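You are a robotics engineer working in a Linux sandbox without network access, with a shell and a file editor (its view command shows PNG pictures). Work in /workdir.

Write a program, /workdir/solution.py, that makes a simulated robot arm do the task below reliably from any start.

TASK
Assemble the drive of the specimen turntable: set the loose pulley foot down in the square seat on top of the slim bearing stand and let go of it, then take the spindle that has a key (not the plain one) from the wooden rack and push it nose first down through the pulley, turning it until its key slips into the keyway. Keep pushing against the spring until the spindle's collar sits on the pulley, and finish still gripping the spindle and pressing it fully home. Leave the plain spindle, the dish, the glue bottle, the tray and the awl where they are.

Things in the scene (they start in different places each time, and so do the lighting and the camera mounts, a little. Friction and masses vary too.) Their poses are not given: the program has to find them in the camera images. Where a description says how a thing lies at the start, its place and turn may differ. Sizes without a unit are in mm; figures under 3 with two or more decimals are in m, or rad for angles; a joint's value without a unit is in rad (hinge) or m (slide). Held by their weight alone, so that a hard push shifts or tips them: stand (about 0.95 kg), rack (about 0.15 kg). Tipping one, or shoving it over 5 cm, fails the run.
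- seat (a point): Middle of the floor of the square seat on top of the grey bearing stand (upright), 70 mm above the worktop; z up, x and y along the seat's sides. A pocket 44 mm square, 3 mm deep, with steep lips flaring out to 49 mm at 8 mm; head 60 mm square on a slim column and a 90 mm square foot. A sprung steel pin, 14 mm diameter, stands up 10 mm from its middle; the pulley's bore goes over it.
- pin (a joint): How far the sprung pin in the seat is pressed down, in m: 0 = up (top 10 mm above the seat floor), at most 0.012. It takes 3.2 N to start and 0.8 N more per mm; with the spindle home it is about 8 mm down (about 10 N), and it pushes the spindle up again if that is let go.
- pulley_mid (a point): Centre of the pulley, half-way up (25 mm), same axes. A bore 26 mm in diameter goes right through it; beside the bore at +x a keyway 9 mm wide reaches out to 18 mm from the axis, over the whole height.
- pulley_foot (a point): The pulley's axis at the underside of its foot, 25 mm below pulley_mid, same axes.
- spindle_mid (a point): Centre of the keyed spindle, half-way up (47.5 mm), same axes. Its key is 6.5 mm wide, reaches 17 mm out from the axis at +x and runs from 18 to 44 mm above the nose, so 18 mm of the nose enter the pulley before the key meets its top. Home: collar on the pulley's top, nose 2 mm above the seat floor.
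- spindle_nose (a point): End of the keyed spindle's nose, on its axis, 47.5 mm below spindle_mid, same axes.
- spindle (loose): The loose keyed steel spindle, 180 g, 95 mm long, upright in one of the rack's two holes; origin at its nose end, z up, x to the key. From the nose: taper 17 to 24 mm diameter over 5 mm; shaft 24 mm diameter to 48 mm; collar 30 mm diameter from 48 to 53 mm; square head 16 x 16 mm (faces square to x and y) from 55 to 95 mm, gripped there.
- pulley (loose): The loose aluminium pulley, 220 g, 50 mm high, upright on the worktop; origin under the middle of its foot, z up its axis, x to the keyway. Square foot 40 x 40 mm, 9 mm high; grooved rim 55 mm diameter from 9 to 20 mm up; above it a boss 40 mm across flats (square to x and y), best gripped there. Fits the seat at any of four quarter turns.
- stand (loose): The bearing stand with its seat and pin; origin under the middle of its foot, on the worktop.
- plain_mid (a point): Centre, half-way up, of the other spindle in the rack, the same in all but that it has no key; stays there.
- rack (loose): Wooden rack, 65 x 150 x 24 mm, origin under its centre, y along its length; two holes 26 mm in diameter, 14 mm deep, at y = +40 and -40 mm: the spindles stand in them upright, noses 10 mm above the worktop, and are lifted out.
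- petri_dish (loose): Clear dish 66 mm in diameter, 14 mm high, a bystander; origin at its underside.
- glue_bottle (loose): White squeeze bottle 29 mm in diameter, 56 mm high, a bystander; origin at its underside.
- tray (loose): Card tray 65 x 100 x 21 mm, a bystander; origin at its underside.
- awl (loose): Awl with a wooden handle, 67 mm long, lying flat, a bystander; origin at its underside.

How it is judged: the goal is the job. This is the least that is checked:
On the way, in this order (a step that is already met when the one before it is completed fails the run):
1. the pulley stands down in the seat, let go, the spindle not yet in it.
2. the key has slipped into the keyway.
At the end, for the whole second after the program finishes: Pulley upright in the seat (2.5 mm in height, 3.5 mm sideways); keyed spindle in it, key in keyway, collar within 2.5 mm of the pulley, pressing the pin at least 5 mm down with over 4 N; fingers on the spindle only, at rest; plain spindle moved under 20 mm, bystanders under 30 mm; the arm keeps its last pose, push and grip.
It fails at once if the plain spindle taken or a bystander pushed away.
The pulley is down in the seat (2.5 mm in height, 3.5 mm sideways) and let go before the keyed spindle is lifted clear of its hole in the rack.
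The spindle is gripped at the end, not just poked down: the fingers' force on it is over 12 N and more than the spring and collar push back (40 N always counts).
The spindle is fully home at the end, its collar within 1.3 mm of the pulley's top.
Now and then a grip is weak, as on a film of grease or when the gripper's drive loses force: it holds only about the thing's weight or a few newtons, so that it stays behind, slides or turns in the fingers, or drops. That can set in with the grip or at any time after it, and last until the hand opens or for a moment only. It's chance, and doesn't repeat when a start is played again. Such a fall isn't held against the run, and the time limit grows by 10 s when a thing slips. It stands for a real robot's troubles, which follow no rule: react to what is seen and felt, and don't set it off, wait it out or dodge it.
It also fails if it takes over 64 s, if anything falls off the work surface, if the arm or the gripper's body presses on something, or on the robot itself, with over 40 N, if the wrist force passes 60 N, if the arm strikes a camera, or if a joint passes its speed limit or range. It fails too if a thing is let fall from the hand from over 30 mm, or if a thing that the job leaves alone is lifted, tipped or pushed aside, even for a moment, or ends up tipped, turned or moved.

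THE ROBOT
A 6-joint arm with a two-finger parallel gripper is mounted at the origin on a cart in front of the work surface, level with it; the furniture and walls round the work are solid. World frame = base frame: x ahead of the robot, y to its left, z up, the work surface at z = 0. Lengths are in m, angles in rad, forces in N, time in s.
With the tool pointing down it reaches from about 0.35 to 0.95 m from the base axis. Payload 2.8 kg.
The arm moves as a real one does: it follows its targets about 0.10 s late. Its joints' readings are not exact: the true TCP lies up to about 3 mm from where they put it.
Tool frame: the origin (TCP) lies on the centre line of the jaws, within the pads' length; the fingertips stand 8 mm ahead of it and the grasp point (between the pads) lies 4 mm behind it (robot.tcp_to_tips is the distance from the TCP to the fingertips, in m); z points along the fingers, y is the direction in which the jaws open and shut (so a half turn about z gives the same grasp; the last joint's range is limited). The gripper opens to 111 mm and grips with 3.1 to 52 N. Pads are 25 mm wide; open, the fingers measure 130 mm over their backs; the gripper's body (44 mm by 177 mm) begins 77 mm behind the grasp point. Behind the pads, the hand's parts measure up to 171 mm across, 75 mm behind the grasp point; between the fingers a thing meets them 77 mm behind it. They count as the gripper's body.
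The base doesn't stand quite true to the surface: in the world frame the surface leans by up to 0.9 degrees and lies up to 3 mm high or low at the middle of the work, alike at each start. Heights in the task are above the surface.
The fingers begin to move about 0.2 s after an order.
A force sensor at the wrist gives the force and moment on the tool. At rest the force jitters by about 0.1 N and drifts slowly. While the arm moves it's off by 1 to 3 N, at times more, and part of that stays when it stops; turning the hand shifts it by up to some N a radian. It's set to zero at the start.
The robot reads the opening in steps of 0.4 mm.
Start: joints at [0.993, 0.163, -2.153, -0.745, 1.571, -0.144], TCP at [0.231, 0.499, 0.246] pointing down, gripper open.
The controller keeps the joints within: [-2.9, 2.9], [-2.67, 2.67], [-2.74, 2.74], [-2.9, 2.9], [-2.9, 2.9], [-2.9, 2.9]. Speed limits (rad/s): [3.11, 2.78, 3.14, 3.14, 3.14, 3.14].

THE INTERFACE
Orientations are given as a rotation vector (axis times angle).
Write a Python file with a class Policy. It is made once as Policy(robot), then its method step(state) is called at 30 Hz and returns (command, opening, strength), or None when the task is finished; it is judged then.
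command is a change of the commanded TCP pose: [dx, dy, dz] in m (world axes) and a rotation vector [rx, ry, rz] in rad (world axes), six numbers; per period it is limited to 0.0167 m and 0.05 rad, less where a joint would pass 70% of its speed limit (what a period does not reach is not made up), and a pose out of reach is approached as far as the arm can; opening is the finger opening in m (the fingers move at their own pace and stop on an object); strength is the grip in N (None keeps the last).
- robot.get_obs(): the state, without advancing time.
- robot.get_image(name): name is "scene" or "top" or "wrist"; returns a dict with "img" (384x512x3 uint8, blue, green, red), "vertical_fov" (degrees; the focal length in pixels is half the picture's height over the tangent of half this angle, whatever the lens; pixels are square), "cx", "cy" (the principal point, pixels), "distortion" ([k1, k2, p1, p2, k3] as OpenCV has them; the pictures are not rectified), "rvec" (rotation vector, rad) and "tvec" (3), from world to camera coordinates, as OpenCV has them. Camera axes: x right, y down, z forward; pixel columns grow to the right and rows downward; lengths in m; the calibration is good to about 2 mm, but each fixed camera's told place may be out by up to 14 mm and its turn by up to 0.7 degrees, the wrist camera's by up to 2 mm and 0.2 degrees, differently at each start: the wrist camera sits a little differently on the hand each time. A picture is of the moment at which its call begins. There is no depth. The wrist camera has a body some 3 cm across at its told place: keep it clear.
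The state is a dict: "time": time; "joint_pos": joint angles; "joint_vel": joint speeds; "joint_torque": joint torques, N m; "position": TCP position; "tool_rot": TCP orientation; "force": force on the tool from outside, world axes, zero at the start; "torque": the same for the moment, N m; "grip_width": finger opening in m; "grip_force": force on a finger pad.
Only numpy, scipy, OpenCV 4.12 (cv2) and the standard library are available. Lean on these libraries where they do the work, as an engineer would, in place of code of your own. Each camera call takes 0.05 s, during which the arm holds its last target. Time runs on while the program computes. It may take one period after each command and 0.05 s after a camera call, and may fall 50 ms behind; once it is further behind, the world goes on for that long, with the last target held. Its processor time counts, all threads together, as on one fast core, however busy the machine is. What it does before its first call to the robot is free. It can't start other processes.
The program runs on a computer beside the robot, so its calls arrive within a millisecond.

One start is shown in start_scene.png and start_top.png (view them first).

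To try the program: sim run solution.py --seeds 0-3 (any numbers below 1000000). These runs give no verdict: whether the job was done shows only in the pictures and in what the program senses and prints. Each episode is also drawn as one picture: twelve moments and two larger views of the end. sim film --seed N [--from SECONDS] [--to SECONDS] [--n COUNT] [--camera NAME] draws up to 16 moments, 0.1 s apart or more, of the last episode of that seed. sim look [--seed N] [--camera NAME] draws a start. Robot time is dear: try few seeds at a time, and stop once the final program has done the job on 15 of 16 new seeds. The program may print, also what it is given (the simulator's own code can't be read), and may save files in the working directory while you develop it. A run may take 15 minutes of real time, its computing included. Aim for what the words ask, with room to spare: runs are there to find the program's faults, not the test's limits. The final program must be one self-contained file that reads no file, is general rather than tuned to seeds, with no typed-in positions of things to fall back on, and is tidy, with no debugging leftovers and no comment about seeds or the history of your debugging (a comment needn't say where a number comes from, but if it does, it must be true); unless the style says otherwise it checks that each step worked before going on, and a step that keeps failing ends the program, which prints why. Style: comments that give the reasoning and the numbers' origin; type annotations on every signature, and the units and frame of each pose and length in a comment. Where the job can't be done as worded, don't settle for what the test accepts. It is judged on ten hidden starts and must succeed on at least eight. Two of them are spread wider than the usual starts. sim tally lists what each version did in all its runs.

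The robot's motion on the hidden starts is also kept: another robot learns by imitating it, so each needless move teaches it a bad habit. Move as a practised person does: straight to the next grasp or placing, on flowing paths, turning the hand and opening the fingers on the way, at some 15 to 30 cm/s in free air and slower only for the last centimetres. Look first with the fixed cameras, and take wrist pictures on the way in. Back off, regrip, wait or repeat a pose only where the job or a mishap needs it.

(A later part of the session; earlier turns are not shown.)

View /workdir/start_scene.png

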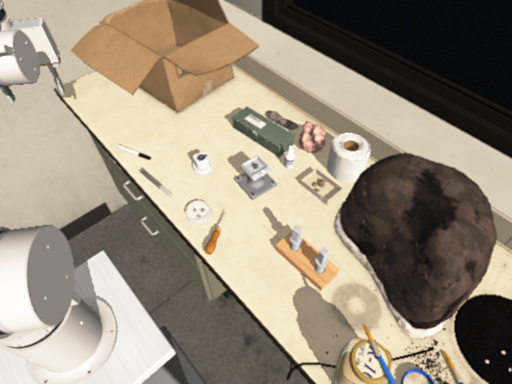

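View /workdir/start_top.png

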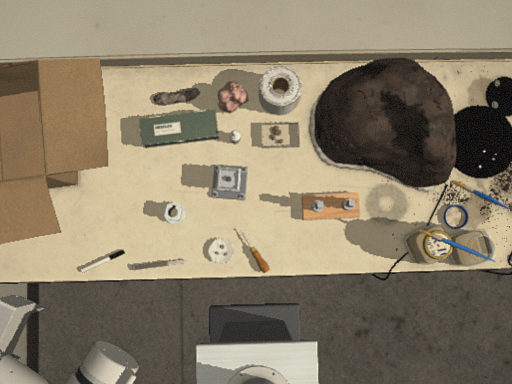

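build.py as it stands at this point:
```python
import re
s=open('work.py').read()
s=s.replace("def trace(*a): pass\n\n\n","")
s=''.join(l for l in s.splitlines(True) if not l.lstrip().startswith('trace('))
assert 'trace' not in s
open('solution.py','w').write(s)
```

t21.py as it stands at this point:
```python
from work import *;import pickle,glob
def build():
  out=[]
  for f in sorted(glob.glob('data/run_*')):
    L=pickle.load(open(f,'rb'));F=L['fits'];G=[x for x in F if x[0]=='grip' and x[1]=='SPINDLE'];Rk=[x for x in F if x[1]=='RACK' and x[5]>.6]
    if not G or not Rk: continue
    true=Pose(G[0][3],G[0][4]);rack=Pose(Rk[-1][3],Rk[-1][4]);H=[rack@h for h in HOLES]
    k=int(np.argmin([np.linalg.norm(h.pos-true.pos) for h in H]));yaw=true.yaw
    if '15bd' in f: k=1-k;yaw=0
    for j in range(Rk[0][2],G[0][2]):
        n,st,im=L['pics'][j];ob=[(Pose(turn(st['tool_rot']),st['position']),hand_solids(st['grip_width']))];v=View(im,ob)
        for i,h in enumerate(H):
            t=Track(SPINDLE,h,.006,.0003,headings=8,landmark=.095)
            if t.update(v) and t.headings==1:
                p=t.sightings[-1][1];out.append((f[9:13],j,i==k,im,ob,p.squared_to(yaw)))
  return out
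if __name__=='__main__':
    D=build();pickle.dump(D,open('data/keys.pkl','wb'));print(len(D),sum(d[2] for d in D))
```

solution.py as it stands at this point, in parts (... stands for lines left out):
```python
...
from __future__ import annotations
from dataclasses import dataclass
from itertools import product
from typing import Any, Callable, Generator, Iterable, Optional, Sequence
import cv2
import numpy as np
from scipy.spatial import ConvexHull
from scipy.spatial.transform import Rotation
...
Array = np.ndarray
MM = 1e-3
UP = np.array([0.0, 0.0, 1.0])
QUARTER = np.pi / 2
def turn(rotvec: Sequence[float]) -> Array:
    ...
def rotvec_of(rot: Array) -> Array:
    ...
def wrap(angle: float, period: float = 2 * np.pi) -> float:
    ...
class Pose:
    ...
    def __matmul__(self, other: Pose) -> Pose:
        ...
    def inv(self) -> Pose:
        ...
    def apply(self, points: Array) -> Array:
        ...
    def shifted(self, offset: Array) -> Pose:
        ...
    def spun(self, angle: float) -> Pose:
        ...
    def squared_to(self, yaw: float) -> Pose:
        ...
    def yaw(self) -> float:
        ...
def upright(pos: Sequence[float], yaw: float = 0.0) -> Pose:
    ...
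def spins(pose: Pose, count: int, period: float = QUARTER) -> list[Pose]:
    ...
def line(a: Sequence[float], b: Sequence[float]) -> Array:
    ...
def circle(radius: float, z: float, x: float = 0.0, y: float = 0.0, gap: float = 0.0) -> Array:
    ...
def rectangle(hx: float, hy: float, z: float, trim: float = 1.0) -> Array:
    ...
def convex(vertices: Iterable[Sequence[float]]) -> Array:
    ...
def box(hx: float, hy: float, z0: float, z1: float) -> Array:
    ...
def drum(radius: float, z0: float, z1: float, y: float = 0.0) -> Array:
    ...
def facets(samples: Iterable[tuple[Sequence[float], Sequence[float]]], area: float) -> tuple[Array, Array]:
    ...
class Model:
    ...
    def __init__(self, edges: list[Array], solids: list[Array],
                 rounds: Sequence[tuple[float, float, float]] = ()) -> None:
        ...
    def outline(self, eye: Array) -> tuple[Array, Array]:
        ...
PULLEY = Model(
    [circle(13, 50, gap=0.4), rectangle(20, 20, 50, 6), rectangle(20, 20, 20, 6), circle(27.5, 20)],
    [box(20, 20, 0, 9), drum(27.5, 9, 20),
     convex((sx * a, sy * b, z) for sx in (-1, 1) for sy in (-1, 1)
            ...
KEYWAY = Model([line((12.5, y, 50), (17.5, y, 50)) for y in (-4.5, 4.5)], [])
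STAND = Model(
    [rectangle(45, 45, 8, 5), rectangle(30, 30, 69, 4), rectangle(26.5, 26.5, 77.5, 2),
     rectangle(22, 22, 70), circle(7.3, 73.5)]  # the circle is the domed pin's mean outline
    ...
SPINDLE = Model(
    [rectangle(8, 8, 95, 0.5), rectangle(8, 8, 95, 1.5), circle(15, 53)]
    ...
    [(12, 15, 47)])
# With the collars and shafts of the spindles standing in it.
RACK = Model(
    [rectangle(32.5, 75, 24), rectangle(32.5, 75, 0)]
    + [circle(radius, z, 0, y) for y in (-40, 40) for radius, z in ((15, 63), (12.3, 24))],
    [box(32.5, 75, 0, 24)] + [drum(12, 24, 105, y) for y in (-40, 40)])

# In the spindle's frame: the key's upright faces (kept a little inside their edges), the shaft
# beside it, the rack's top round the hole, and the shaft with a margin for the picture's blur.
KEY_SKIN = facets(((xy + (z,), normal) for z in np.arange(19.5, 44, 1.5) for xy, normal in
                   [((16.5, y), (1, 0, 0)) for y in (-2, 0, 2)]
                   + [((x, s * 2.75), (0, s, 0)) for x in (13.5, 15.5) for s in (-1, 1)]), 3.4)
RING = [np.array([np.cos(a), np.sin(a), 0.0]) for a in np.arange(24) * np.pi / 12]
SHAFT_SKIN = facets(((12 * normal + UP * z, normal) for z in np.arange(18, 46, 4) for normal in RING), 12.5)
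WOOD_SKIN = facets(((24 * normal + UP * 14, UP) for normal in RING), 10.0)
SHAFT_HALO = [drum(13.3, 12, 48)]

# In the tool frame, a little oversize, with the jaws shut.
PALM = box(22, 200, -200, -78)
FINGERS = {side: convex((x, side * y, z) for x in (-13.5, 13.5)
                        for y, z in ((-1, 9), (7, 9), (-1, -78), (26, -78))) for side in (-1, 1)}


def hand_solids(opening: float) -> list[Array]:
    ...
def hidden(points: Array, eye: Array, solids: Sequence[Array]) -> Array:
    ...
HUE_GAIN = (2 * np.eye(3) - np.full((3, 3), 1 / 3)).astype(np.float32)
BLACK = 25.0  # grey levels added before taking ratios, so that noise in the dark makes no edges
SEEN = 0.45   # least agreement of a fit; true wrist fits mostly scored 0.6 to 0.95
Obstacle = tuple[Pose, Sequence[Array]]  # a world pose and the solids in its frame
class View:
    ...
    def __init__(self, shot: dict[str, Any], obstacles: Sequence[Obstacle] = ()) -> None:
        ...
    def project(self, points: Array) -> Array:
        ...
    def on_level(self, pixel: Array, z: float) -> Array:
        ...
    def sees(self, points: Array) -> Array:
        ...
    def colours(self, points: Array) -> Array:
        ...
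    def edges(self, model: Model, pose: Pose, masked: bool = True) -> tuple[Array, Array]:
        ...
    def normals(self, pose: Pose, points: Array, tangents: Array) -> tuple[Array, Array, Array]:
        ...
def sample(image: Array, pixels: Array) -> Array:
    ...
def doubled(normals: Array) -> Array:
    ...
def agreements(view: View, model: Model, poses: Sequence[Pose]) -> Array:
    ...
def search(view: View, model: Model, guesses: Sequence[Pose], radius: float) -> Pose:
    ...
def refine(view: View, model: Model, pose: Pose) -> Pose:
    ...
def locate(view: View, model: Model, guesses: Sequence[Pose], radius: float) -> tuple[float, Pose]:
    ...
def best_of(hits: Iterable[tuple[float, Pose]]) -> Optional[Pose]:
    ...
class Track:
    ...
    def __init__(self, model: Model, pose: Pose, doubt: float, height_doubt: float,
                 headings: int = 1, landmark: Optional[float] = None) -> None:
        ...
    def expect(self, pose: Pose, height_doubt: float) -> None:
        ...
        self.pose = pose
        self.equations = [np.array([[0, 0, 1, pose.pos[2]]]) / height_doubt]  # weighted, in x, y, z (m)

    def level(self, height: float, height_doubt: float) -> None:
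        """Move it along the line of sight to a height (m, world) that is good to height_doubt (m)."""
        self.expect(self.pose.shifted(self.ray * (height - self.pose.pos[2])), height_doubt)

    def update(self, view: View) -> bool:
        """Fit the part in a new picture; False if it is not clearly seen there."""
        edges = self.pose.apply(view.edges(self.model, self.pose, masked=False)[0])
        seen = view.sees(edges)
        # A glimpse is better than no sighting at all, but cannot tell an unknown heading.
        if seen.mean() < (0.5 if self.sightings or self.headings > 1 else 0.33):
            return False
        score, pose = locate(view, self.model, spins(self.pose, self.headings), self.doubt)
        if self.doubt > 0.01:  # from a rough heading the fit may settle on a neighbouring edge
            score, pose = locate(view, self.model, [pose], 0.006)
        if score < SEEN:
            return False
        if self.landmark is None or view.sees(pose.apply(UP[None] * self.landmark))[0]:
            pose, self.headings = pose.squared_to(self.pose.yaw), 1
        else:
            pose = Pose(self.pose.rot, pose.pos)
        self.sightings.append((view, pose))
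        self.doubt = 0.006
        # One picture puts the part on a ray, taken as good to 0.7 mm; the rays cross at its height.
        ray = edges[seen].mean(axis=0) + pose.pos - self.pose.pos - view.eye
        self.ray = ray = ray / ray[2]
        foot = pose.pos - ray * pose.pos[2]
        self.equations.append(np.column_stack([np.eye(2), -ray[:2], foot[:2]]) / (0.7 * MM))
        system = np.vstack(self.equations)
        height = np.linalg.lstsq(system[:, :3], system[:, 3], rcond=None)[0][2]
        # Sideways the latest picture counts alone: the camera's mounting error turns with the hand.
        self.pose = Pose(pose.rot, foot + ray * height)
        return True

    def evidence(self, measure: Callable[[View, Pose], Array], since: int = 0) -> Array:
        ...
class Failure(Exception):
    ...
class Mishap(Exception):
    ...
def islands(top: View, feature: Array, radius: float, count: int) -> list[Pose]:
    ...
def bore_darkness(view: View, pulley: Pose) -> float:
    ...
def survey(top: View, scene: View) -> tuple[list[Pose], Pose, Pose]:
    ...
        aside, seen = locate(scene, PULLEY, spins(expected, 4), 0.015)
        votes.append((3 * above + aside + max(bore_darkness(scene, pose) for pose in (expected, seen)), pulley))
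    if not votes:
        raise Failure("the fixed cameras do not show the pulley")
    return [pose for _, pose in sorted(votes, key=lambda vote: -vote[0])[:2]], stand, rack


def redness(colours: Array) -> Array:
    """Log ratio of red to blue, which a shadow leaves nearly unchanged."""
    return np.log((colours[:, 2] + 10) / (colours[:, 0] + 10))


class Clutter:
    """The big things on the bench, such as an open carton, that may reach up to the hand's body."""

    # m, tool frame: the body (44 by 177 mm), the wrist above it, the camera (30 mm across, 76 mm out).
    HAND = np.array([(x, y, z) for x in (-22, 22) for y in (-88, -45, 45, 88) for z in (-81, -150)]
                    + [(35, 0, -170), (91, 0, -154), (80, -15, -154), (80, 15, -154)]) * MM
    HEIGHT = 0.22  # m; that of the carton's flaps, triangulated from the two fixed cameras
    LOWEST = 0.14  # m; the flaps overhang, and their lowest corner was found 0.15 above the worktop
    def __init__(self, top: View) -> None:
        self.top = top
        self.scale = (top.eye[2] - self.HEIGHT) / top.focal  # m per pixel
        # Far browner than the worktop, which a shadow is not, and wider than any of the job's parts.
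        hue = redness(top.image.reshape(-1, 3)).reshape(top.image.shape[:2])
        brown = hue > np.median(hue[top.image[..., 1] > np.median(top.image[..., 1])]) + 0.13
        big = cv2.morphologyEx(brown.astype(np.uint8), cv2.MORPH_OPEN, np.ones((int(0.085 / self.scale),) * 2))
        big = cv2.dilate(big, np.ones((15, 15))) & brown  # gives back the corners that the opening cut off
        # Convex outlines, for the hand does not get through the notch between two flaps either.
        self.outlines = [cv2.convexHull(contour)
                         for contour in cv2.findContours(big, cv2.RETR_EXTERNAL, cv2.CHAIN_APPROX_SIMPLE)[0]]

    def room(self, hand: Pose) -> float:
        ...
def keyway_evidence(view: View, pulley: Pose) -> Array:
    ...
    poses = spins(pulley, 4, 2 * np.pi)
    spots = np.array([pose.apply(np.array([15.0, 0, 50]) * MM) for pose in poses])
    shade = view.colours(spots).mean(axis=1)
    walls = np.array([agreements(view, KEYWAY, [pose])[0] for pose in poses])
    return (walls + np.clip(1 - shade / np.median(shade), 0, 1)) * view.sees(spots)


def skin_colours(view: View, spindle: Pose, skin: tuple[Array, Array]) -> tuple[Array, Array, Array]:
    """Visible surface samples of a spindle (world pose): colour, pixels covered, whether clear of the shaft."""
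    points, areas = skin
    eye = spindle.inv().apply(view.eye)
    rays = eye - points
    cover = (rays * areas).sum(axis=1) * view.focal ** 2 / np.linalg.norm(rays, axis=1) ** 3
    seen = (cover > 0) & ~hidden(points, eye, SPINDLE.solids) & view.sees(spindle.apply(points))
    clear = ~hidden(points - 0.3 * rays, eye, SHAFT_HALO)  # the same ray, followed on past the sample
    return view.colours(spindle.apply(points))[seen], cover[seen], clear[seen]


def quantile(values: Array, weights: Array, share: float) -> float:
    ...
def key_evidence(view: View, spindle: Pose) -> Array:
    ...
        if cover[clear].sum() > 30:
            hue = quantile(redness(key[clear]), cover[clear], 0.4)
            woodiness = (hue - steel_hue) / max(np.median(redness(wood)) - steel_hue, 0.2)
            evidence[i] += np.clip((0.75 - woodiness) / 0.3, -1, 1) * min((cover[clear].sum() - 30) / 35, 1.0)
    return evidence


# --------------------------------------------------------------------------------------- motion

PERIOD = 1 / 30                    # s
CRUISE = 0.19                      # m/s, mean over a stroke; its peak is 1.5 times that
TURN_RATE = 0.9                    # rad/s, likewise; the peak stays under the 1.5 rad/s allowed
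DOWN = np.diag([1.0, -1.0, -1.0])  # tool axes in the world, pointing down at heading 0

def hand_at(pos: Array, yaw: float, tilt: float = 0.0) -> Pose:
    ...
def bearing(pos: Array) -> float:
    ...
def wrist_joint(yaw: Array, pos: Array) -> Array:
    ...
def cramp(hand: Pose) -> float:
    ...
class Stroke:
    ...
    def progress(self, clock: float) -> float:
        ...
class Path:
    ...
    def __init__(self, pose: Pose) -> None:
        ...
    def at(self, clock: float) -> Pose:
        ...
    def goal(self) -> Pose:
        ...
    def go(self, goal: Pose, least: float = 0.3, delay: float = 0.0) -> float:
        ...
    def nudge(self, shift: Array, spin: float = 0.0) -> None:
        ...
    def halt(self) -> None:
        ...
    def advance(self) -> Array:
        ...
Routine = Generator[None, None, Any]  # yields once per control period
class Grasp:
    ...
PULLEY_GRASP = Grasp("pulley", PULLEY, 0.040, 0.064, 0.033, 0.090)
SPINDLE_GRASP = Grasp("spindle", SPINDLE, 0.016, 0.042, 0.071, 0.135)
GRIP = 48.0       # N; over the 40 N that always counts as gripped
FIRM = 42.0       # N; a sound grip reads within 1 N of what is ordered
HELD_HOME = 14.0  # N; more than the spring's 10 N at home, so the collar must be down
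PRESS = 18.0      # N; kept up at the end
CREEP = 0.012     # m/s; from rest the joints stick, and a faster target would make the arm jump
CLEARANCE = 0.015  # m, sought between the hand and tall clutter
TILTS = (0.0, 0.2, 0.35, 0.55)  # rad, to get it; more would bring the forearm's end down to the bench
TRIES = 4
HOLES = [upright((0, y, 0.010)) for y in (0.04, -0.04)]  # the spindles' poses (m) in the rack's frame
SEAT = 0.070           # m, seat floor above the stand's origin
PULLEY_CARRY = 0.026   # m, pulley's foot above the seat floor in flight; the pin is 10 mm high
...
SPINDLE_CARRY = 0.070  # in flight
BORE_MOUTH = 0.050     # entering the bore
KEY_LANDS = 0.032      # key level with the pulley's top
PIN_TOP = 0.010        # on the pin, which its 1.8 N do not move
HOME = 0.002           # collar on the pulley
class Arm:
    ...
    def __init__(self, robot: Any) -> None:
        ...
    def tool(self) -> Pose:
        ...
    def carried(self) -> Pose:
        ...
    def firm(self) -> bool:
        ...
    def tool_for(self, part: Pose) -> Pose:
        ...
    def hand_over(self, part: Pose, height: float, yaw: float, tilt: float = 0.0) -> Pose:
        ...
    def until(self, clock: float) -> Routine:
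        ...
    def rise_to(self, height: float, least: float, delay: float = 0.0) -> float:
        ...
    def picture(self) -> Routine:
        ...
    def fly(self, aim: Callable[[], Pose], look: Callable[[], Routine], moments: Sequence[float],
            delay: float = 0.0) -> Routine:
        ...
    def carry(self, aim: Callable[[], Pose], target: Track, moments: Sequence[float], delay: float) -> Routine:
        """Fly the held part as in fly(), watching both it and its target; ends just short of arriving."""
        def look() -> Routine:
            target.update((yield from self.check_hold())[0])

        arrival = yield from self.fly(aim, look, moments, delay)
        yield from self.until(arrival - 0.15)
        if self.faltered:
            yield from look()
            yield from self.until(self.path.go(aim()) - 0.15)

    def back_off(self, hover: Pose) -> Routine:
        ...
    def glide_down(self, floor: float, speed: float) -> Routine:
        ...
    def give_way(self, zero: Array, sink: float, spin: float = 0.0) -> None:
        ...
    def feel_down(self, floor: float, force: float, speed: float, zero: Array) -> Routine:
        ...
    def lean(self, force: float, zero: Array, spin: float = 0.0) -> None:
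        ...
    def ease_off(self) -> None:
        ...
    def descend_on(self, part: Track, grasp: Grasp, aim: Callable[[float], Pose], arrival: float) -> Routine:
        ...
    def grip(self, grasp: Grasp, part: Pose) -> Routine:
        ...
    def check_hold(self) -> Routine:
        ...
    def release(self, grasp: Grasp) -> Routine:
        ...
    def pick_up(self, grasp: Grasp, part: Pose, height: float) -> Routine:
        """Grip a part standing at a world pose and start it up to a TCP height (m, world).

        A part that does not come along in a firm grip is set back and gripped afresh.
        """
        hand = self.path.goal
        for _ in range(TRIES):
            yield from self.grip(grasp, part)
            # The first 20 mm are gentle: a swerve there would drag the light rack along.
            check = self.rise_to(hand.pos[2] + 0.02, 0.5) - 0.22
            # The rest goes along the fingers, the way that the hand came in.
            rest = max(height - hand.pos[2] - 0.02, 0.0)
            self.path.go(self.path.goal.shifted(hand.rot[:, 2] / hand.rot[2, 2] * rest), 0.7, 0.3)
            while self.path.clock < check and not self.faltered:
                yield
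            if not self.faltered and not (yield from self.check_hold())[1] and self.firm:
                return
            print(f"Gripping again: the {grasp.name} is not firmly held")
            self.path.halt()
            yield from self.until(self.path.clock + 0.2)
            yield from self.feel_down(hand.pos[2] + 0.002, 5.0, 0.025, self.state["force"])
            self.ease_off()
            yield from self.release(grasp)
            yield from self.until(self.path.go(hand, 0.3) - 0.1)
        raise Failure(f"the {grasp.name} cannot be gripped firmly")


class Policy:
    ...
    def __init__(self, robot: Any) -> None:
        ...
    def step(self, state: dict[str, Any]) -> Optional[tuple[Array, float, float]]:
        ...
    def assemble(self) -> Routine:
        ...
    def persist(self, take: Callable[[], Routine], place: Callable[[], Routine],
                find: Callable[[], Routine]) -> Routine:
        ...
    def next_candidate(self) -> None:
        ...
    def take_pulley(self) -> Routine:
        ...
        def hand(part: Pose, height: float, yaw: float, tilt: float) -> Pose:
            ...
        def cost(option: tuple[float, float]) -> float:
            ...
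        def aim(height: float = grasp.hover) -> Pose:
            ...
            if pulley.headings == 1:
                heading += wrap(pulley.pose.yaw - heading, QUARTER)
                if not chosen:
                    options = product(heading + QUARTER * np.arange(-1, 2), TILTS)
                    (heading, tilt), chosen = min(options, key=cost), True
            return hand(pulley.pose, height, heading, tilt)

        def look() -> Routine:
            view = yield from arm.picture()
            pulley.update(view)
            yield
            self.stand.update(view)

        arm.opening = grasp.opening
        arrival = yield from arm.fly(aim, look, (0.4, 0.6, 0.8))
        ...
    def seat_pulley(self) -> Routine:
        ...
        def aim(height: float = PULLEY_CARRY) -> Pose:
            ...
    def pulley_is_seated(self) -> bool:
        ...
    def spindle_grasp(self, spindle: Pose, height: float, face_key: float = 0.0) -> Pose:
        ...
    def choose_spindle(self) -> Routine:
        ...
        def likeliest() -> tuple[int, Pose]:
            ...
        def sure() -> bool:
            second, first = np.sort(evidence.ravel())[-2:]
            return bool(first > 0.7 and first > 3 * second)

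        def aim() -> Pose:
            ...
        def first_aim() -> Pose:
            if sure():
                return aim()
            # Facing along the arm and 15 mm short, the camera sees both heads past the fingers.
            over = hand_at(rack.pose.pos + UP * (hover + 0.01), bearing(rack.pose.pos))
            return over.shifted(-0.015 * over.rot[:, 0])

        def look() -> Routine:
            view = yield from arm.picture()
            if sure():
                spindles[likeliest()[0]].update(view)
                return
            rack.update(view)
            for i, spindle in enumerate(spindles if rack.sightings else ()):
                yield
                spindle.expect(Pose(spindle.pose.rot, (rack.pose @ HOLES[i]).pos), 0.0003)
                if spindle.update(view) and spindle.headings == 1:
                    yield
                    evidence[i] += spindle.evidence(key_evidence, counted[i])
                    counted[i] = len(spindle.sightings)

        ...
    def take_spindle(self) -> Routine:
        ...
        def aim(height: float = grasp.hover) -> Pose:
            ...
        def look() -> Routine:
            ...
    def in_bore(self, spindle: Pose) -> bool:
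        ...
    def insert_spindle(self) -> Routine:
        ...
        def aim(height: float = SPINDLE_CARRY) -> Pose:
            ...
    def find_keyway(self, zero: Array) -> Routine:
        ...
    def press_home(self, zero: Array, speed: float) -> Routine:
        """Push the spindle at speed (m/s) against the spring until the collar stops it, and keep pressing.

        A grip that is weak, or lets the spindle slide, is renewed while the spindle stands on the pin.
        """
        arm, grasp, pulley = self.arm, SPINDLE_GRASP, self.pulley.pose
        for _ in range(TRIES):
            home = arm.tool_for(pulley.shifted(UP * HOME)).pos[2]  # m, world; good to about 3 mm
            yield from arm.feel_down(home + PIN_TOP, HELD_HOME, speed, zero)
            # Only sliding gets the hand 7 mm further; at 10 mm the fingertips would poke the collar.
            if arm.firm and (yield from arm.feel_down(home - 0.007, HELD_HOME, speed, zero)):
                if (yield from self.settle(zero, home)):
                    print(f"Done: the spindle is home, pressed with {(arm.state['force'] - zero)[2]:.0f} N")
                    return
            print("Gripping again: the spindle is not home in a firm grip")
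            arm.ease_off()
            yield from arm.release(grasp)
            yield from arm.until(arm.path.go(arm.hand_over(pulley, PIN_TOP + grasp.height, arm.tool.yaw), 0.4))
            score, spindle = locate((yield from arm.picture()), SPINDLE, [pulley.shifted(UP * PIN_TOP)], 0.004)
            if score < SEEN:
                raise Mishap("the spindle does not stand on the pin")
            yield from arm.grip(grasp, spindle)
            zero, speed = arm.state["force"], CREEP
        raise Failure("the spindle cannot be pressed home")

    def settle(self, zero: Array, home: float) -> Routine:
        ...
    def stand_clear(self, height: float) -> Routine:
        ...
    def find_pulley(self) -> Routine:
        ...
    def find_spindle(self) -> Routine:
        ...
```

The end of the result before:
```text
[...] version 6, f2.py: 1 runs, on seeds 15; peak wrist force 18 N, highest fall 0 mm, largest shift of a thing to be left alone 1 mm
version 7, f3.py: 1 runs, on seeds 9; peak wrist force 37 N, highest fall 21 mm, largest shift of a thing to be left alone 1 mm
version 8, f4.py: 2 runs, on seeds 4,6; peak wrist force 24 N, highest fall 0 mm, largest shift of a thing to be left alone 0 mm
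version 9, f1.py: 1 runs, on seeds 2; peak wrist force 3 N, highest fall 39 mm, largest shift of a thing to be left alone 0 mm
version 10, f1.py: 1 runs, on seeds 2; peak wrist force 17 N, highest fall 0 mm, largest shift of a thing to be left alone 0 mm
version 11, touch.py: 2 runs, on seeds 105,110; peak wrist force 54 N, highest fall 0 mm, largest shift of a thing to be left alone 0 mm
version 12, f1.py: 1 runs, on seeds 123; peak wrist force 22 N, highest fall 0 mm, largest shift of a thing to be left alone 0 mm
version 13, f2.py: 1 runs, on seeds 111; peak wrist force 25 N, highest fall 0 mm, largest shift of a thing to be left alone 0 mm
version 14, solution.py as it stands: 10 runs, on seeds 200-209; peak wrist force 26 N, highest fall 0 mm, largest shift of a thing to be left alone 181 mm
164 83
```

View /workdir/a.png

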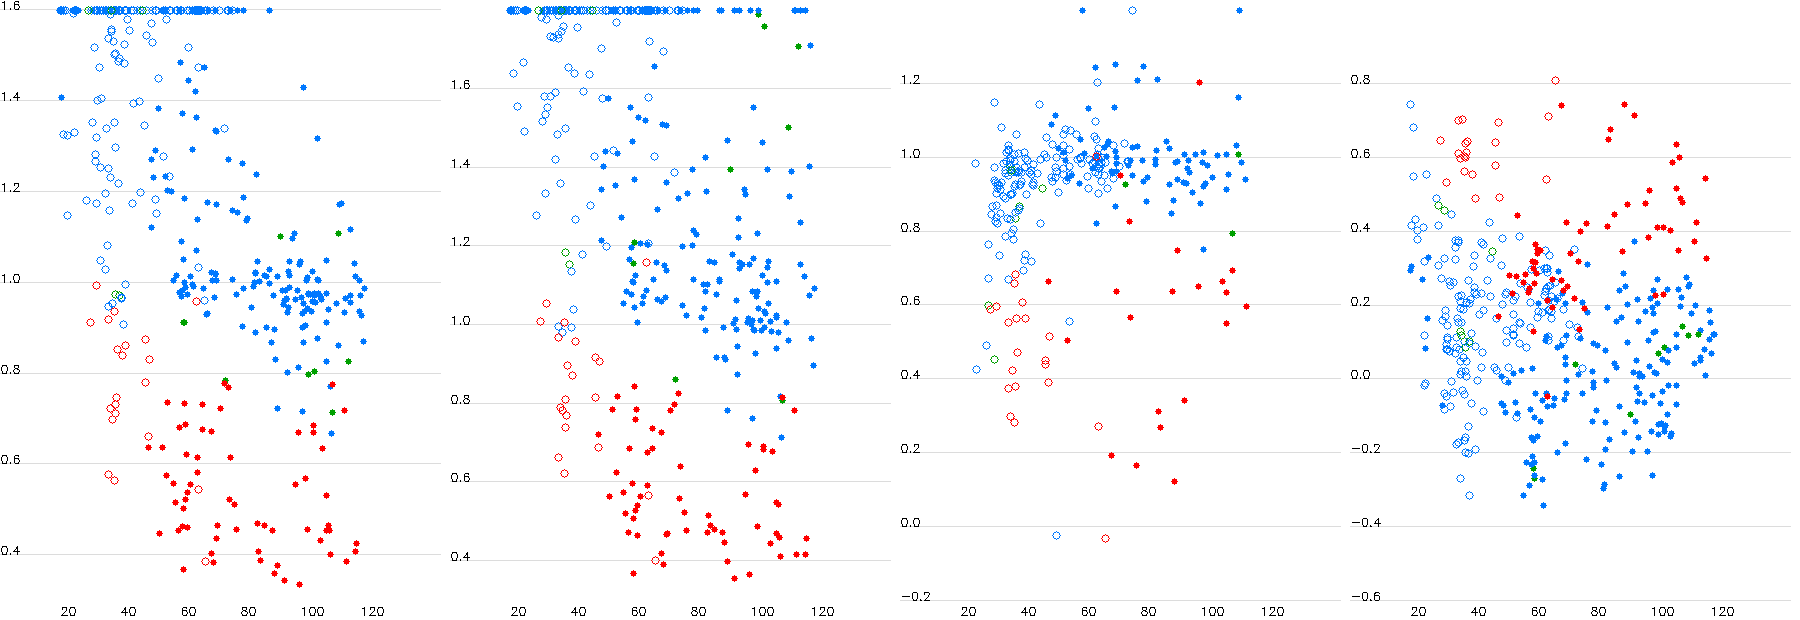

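```bash
cd /workdir && cat > t23.py <<'E'
import pickle,numpy as np
from scipy.optimize import minimize
R,ids=pickle.load(open('data/cues.pkl','rb'));y=R[:,0];cov,cl,b,lo,w,e=R[:,1:].T;run=np.array([i[0] for i in ids])
ok=cov>30;hw=np.where(np.isfinite(w),np.clip(.75-w,-.3,.3),0);lo=np.where(np.isfinite(lo),lo,b)
lb=np.log(np.clip(b,.4,1.5));ll=np.log(np.clip(lo,.4,1.6))
def fit(X,m):
    f=lambda t:(np.logaddexp(0,-(2*y[m]-1)*(X[m]@t))).sum()+.01*t[1:]@t[1:]
    return minimize(f,np.zeros(X.shape[1])).x
for name,F in dict(b=[lb,cl],bw=[lb,cl,hw],be=[lb,cl,e],bwe=[lb,cl,hw,e],lwe=[ll,cl,hw,e],le=[ll,cl,e],all=[lb,ll,cl,hw,e]).items():
    X=np.column_stack([0*y+1]+F);z=np.zeros(len(y))
    for r in set(run): z[run==r]=X[run==r]@fit(X,ok&(run!=r))
    print(name,fit(X,ok).round(1),'false+',np.sort(z[ok&(y==0)])[::-1][:6].round(1),'true',np.sort(z[ok&(y==1)])[:8].round(1),np.median(z[ok&(y==1)]).round(1))
    if name=='lwe':
        for n in np.argsort(np.where(ok,z*(2*y-1),9))[:8]: print('   ',ids[n],R[n].round(2),z[n].round(1))
E
python t23.py
```

```text
b [ -6.7 -17.6   5. ] false+ [2.4 2.3 1.8 1.1 1.1 0.2] true [-2.6 -1.5 -1.3 -1.2 -1.2 -1.1 -1.  -1. ] 5.4
bw [ -5.8 -16.7   4.2   9.6] false+ [2.1 0.9 0.8 0.5 0.3 0.3] true [-4.6 -1.2 -0.9 -0.7 -0.7 -0.6 -0.4  0.3] 6.0
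be [ -7.8 -14.9   0.7  14. ] false+ [ 1.8  0.9  0.8 -0.4 -0.5 -0.8] true [-1.7 -1.  -0.4  0.5  0.5  0.8  0.9  0.9] 6.4
bwe [ -6.8 -13.9   0.6   6.1  12.8] false+ [ 2.1  0.2 -0.1 -0.1 -0.1 -0.2] true [-1.6 -1.2 -0.6  0.8  0.8  1.   1.   1.1] 6.5
lwe [ -5.2 -12.3   0.6   5.2  12.1] false+ [ 2.2  1.1  0.6  0.3  0.3 -0.7] true [-3.1 -1.3  0.1  0.2  0.9  1.   1.1  1.5] 6.7
    ('5717', 12, True, 0) [ 1.   65.35  1.    0.96  1.16  1.    0.54] -3.1
    ('9dac', 15, False, 1) [  0.   110.55   0.18   0.67   0.71    nan   0.22] 2.2
    ('9dac', 13, True, 0) [ 1.00e+00  6.58e+01  2.50e-01  6.10e-01  6.70e-01       nan -5.00e-02] -1.3
    ('dfed', 13, True, 2) [ 0.   36.33  1.    0.95  1.    0.67  0.37] 1.1
    ('abe1', 15, False, 0) [  0.   100.95   0.53   0.71   0.76   0.99   0.19] 0.6
    ('abe1', 14, False, 0) [ 0.   92.57  0.55  0.72  0.78  0.99  0.2 ] 0.3
    ('9dac', 13, False, 1) [  0.   110.18   0.14   0.77   0.82    nan   0.2 ] 0.3
    ('1c01', 14, True, 0) [ 1.   61.51  0.35  0.73  0.84   nan  0.26] 0.1
le [ -5.9 -13.2   0.9  13.2] false+ [ 1.9  1.2  0.9  0.2 -0.1 -0.8] true [-1.8 -0.5 -0.2 -0.1  0.6  0.7  0.9  0.9] 6.3
all [-6.5 -8.3 -6.2  1.   5.5 12.5] false+ [ 2.3  0.7  0.7  0.5  0.1 -0.4] true [-2.6 -0.9 -0.3  0.4  0.7  1.1  1.2  1.6] 7.1
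```

```bash
cd /workdir && python - <<'E'
s=open('work.py').read()
a=s.index("# In the spindle's frame: the key's upright faces"); b=s.index("# In the tool frame, a little oversize")
s=s[:a]+'''# In the spindle's frame: the key's edges, its upright faces (kept a little inside those), and the shaft.
KEY = Model(
    [line((x, y, 18), (x, y, 44)) for x in (11.6, 17) for y in (-3.25, 3.25)]
    + [line((17, -3.25, z), (17, 3.25, z)) for z in (18, 44)]
    + [line((12, y, 18), (17, y, 18)) for y in (-3.25, 3.25)],
    SPINDLE.solids + [convex(product((11, 17), (-3.25, 3.25), (18, 44)))])
KEY_SKIN = facets(((xy + (z,), normal) for z in np.arange(19.5, 44, 1.5) for xy, normal in
                   [((16.5, y), (1, 0, 0)) for y in (-2, 0, 2)]
                   + [((x, s * 2.75), (0, s, 0)) for x in (13.5, 15.5) for s in (-1, 1)]), 3.4)
RING = [np.array([np.cos(a), np.sin(a), 0.0]) for a in np.arange(24) * np.pi / 12]
SHAFT_SKIN = facets(((12 * normal + UP * z, normal) for z in np.arange(18, 46, 4) for normal in RING), 12.5)

'''+s[b:]
a=s.index("def skin_colours("); b=s.index("# --------------------------------------------------------------------------------------- motion")
s=s[:a]+'''def skin_shade(view: View, spindle: Pose, skin: tuple[Array, Array], share: float) -> tuple[float, float]:
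    """(brightness quantile at share, pixels covered) of what shows of a surface of a spindle (world pose)."""
    points, areas = skin
    eye = spindle.inv().apply(view.eye)
    rays = eye - points
    cover = (rays * areas).sum(axis=1) * view.focal ** 2 / np.linalg.norm(rays, axis=1) ** 3
    seen = (cover > 0) & ~hidden(points, eye, SPINDLE.solids) & view.sees(spindle.apply(points))
    if not seen.any():
        return 0.0, 0.0
    brightness = view.colours(spindle.apply(points[seen])).mean(axis=1) + 1e-3
    return np.quantile(brightness, share, weights=cover[seen], method="inverted_cdf"), cover[seen].sum()


def key_evidence(view: View, spindle: Pose) -> Array:
    """For each quarter turn of a racked spindle (world pose): the log odds that a key shows there.

    The key is darker than the shaft, but so is the shaft's shaded side, so its outline has to show too.
    The weights are a logistic fit to 164 wrist views of spindles, in which a key typically gave 6
    and a bare shaft at most 2. A view of few pixels counts less, and a hidden key gives 0.
    """
    evidence = np.zeros(4)
    shaft, shaft_pixels = skin_shade(view, spindle, SHAFT_SKIN, 0.6)
    for i, pose in enumerate(spins(spindle, 4, 2 * np.pi)):
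        key, pixels = skin_shade(view, pose, KEY_SKIN, 0.25)
        if shaft_pixels > 40 and pixels > 25:
            odds = 14 * agreements(view, KEY, [pose])[0] - 15 * np.log(key / shaft) - 7.5
            evidence[i] = np.clip(odds, -4, 10) * min((pixels - 25) / 20, 1.0)
    return evidence


'''+s[b:]
# redness is now only used by Clutter
a=s.index("def redness("); b=s.index("class Clutter:")
s=s[:a]+s[b:]
s=s.replace("        hue = redness(top.image.reshape(-1, 3)).reshape(top.image.shape[:2])\n","        hue = np.log((top.image[..., 2] + 10) / (top.image[..., 0] + 10))  # red over blue\n")
open('work.py','w').write(s)
E
cat > t24.py <<'E'
from work import *;import pickle
from itertools import groupby
D=pickle.load(open('data/keys.pkl','rb'));mx=-9
for r,g in groupby(D,lambda c:c[0]):
    E=np.zeros((2,4));o=[]
    for j,h in groupby(g,lambda c:c[1]):
        n=''
        for _,_,keyed,im,ob,p in h:
            e=key_evidence(View(im,ob),p);E[0 if keyed else 1]+=e;n+='K' if keyed else 'p';mx=max(mx,e[1:].max() if keyed else e.max())
        o.append(f'{n:2s} {E[0,0]:4.1f}/{E.ravel()[1:].max():3.1f}')
    print(r,*o,sep='   ')
print(mx)
E
python t24.py
```

```text
15bd   p   0.0/0.0   pK 10.0/0.0   pK 20.0/0.0   pK 30.0/0.0
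175a   p   0.0/0.0   Kp 10.0/0.0   Kp 19.2/0.0   Kp 27.7/0.0
17cc   p   0.0/0.0   pK 10.0/0.0   pK 15.4/0.0   pK 22.1/0.0
1c01   Kp  3.0/0.0   Kp  2.3/0.0   Kp  3.1/0.0
26e8   Kp  2.7/0.0   Kp  3.6/0.0   K   6.3/0.0
2faf   pK  2.2/0.0   pK  4.8/0.0   pK  5.5/0.0   pK  6.8/0.0   pK  6.9/0.0   pK 12.0/0.0   pK 13.0/0.0
35f2   p   0.0/0.0   pK 10.0/0.0   pK 20.0/0.0   pK 28.9/-2.6
3773   K   7.6/0.0   Kp 11.5/0.0   Kp 12.5/0.0   Kp 15.7/0.0
388d   pK 10.0/0.0   pK 14.1/0.0   pK 21.8/0.0
5717   K   0.7/0.0   pK 10.7/0.0   pK 20.7/0.0   pK 30.0/0.0
59f9   Kp  8.0/0.0   Kp 13.3/0.0   Kp 18.2/0.0
6f9f   p   0.0/0.0   pK  9.9/0.0   pK 10.9/0.0   K  15.0/0.0
91c0   K  10.0/0.0   pK 16.7/0.0   pK 23.8/0.0
9601   Kp 10.0/0.0   Kp 18.4/0.0   K  20.2/0.0
967b   p   0.0/0.0   pK  3.9/0.0   pK  6.2/0.0   K  10.9/0.0
9dac   K   8.9/0.0   Kp  8.0/0.0   Kp 11.7/0.0   Kp 16.4/0.0
abe1   K  10.0/0.0   p  10.0/0.0   pK 12.5/0.0   pK 16.2/0.0
afdb   p   0.0/0.0   pK  1.6/0.0   pK  5.4/0.0   pK  7.7/0.0
cdda   K   4.1/0.0   Kp  5.9/0.0   Kp  9.2/0.0   Kp 12.6/0.0
d66f   p   0.0/0.0   pK 10.0/0.0   pK 18.5/0.0   K  19.8/0.0
dfed   p   0.0/0.0   Kp 10.0/0.0   Kp 20.0/0.0   Kp 25.7/0.0
e25e   K  10.0/0.0   p  10.0/0.0   pK 20.0/0.0   pK 26.3/0.0
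ee2c   p   0.0/0.0   pK  2.2/0.0   K   6.3/0.0
fa88   K  10.0/0.0   Kp 19.7/0.0   Kp 27.2/0.0   K  33.6/0.0
ff5d   p   0.0/0.0   Kp 10.0/0.0   Kp 20.0/0.0   Kp 26.2/0.0
1.6512728788951048
```

```bash
cd /workdir && python - <<'E'
s=open('work.py').read()
def rep(a,b):
    global s
    assert s.count(a)==1,a
    s=s.replace(a,b)
rep('''            second, first = np.sort(evidence.ravel())[-2:]
            return bool(first > 0.7 and first > 3 * second)
''','''            # Taking the plain spindle cannot be undone, so it needs more proof while one is unexamined.
            second, first = np.sort(evidence.ravel())[-2:]
            return bool(first > (3 if all(counted) else 8) and first > 3 * second)
''')
rep('''            if sure():
                spindles[likeliest()[0]].update(view)
                return
''','')
rep('''    def update(self, view: View) -> bool:
        """Fit the part in a new picture; False if it is not clearly seen there."""''','''    def update(self, view: View, least: float = 0.5) -> bool:
        """Fit the part in a new picture; False if it is unclear or less than the share least shows."""''')
rep('''        # A glimpse is better than no sighting at all, but cannot tell an unknown heading.
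        if seen.mean() < (0.5 if self.sightings or self.headings > 1 else 0.33):
''','''        if seen.mean() < least:
''')
rep('''        def look() -> Routine:
            target.update((yield from self.check_hold())[0])
''','''        seen: list[bool] = []

        def look() -> Routine:
            view, _ = yield from self.check_hold()
            seen.append(target.update(view, 0.5 if any(seen) else 0.33))  # a glimpse beats no sighting
''')
rep('''        if self.faltered:
            yield from look()
''','''        # The camera's mounting error cancels only if the target is seen with the hand turned as it ends.
        if self.faltered or not any(seen[1:]):
            yield from look()
''')
open('work.py','w').write(s)
E
python build.py; python -m pyflakes solution.py; sim run dev.py --seeds 206,207 > o1.txt; grep -v "drawn\|hold" o1.txt | awk '!/^ +[0-5]\.[0-9]+ /'
```

```text
seed 206: ran (15.85 s, 0.18 s of it while the program computed)
  peaks (forces smoothed over 0.04 s; joint_speed as a share of its limit): {'wrist_N': 19.12, 'joint_speed': 0.4}
  printed:
    Done: the spindle is home, pressed with 21 N
    log 6f9f
    6.13 seat [ 0.0004  0.0004 -0.0007] [-1.46  0.64  9.27]
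    6.70 track PULLEY 11 [580.5  19.7  67.6] r[ 0.   0.  -6.5] 1.00 0.82
    6.70 seated [ 0.4 -0.4 69.3] r[ -0.   -0.  -90.2]
    7.12 track RACK 12 [ 485.2 -179.2   -1.6] r[ 0.   0.  13.2] 0.82 0.85
    7.20 track SPINDLE 12 [ 477.5 -139.5    8.4] r[ 0.   0.  66.4] 0.82 0.63
    7.27 key [[-4.   -4.   -1.97  0.  ] [ 0.    0.    0.    0.  ]]
    7.40 track RACK 13 [ 484.3 -179.4   -1.6] r[ 0.   0.  13.2] 0.88 0.86
    7.48 track SPINDLE 13 [ 476.3 -140.8    8. ] r[  0.    0.  -19.9] 0.68 0.71
    7.55 track SPINDLE 13 [ 494.7 -217.4    8. ] r[ 0.   0.  26.3] 1.00 0.74
    7.58 key [[-8.   -8.   -1.97  0.  ] [ 9.81 -4.    0.   -4.  ]]
    7.72 track RACK 14 [ 483.7 -180.1   -2. ] r[ 0.  0. 13.] 1.00 0.87
    7.80 track SPINDLE 14 [ 475.4 -141.6    7.2] r[  0.    0.  -16.5] 1.00 0.76
    7.87 track SPINDLE 14 [ 493.4 -218.3    7.2] r[ 0.   0.  28.1] 1.00 0.76
    7.90 key [[-12.   -10.15  -1.97  -3.87] [ 10.44  -7.27   0.    -5.47]]
    8.50 track SPINDLE 15 [ 493.  -219.6    7.2] r[ 0.   0.  24.9] 1.00 0.87
    9.35 grip SPINDLE 16 [ 492.  -220.5    7.1] r[ 0.   0.  25.2] 1 0.77
    11.52 track PULLEY 21 [578.2  19.4  67.6] r[ 0.   0.  -7.6] 0.79 0.80
    14.55 home -0.33 20.93 10
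seed 207: ran (14.95 s, 0.23 s of it while the program computed)
  peaks (forces smoothed over 0.04 s; joint_speed as a share of its limit): {'wrist_N': 17.8, 'joint_speed': 0.35}
  printed:
    Done: the spindle is home, pressed with 19 N
    log 15bd
    6.18 seat [ 0.0004  0.0002 -0.001 ] [-2.9  -0.84 10.91]
    6.75 track PULLEY 11 [535.   29.2  65. ] r[0.  0.  1.7] 1.00 0.85
    6.75 seated [ 1.4 -0.1 69. ] r[ 0.   0.  -0.7]
    7.13 track RACK 12 [ 487.2 -170.5   -4. ] r[0.  0.  2.4] 0.89 0.92
    7.22 track SPINDLE 12 [ 486.3 -130.9    6. ] r[0. 0. 6.] 1.00 0.82
    7.28 key [[-4.   -0.88  0.    0.  ] [ 0.    0.    0.    0.  ]]
    7.42 track RACK 13 [ 487.1 -170.6   -4. ] r[0.  0.  2.4] 0.97 0.90
    7.50 track SPINDLE 13 [ 486.3 -131.2    6. ] r[0.  0.  5.4] 1.00 0.83
    7.57 track SPINDLE 13 [ 489.6 -210.7    6. ] r[ 0.   0.  76.4] 1.00 0.77
    7.60 key [[-8.   -4.19  0.   -0.93] [10.   -4.   -4.    0.  ]]
    7.67 track RACK 14 [ 487.  -170.7   -4. ] r[0.  0.  2.5] 1.00 0.91
    7.75 track SPINDLE 14 [ 486.2 -131.3    5.8] r[0.  0.  4.6] 1.00 0.85
    7.82 track SPINDLE 14 [ 489.5 -211.1    5.8] r[  0.    0.  -13.1] 1.00 0.80
    7.85 key [[-12.    -4.19   0.    -4.93] [ 20.    -7.82  -4.     0.  ]]
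    8.22 track SPINDLE 15 [ 489.6 -211.2    5.8] r[  0.    0.  -11.6] 1.00 0.82
    9.03 grip SPINDLE 16 [ 489.9 -212.     5.8] r[  0.    0.  -11.1] 1 0.82
    10.12 track PULLEY 18 [534.3  31.2  65. ] r[0.  0.  2.8] 0.47 0.83
    10.57 track PULLEY 19 [534.8  30.2  65.1] r[0. 0. 3.] 1.00 0.86
    10.88 track PULLEY 20 [534.9  29.3  65.1] r[0.  0.  2.4] 1.00 0.88
    13.65 home 1.19 18.58 10
2 run
```

```bash
cd /workdir && python - <<'E'
s=open('work.py').read()
def rep(a,b):
    global s
    assert s.count(a)==1,a
    s=s.replace(a,b)
rep('''    The weights are a logistic fit to 164 wrist views of spindles, in which a key typically gave 6
    and a bare shaft at most 2. A view of few pixels counts less, and a hidden key gives 0.''','''    The weights are rounded from a logistic fit to about 160 wrist views of spindles, in which a key
    typically gave 6 and a bare shaft under 2. A view of few pixels counts less; a hidden key gives 0.''')
rep('''print("Gripping again: the spindle is not home in a firm grip")''','''print(f"Gripping again: the spindle is not home in a firm grip ({arm.state['grip_force']:.0f} N)")''')
rep('''print(f"Gripping again: the {grasp.name} is not firmly held")''','''print(f"Gripping again: the {grasp.name} is not firmly held ({self.state['grip_force']:.0f} N)")''')
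open('work.py','w').write(s)
E
python build.py; python -m pyflakes solution.py; awk 'length>116{print FNR": "length}' solution.py
python - <<'E'
import ast,re
src=open('/workdir/solution.py').read();t=ast.parse(src)
for n in ast.walk(t):
    if isinstance(n,ast.FunctionDef):
        if n.returns is None or any(a.annotation is None and a.arg!='self' for a in n.args.args): print('unannotated',n.name)
        if len(re.findall(r'\b'+n.name+r'\b',src))<2: print('unused',n.name)
for n in t.body:
    if isinstance(n,ast.Assign) and len(re.findall(r'\b'+n.targets[0].id+r'\b',src))<2: print('unused',n.targets[0].id)
print(re.findall(r'(?i)seed|debug|open\(|pickle|todo',src))
E
sim run solution.py --seeds 300-305 | grep -v drawn; sim tally | tail -1
```

```text
unused __matmul__
[]
seed 300: ran (20.39 s, 0.12 s of it while the program computed)
  peaks (forces smoothed over 0.04 s; joint_speed as a share of its limit): {'wrist_N': 17.75, 'joint_speed': 0.46}
  printed:
    Gripping again: the spindle is not firmly held (23 N)
    Done: the spindle is home, pressed with 19 N
seed 301: ran (19.61 s, 0.16 s of it while the program computed)
  peaks (forces smoothed over 0.04 s; joint_speed as a share of its limit): {'wrist_N': 17.11, 'joint_speed': 0.51}
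  printed:
    Done: the spindle is home, pressed with 18 N
seed 302: ran (18.7 s, 0.12 s of it while the program computed)
  peaks (forces smoothed over 0.04 s; joint_speed as a share of its limit): {'wrist_N': 18.12, 'joint_speed': 0.49}
  printed:
    Done: the spindle is home, pressed with 20 N
seed 303: ran (18.32 s, 0.17 s of it while the program computed)
  peaks (forces smoothed over 0.04 s; joint_speed as a share of its limit): {'wrist_N': 19.08, 'joint_speed': 0.4}
  printed:
    Done: the spindle is home, pressed with 20 N
seed 304: ran (17.14 s, 0.19 s of it while the program computed)
  peaks (forces smoothed over 0.04 s; joint_speed as a share of its limit): {'wrist_N': 15.99, 'joint_speed': 0.59}
  printed:
    Done: the spindle is home, pressed with 17 N
seed 305: ran (15.84 s, 0.16 s of it while the program computed)
  peaks (forces smoothed over 0.04 s; joint_speed as a share of its limit): {'wrist_N': 18.59, 'joint_speed': 0.64}
  printed:
    Done: the spindle is home, pressed with 19 N
6 run
version 15, solution.py as it stands: 6 runs, on seeds 300-305; peak wrist force 19 N, highest fall 0 mm, largest shift of a thing to be left alone 1 mm
```

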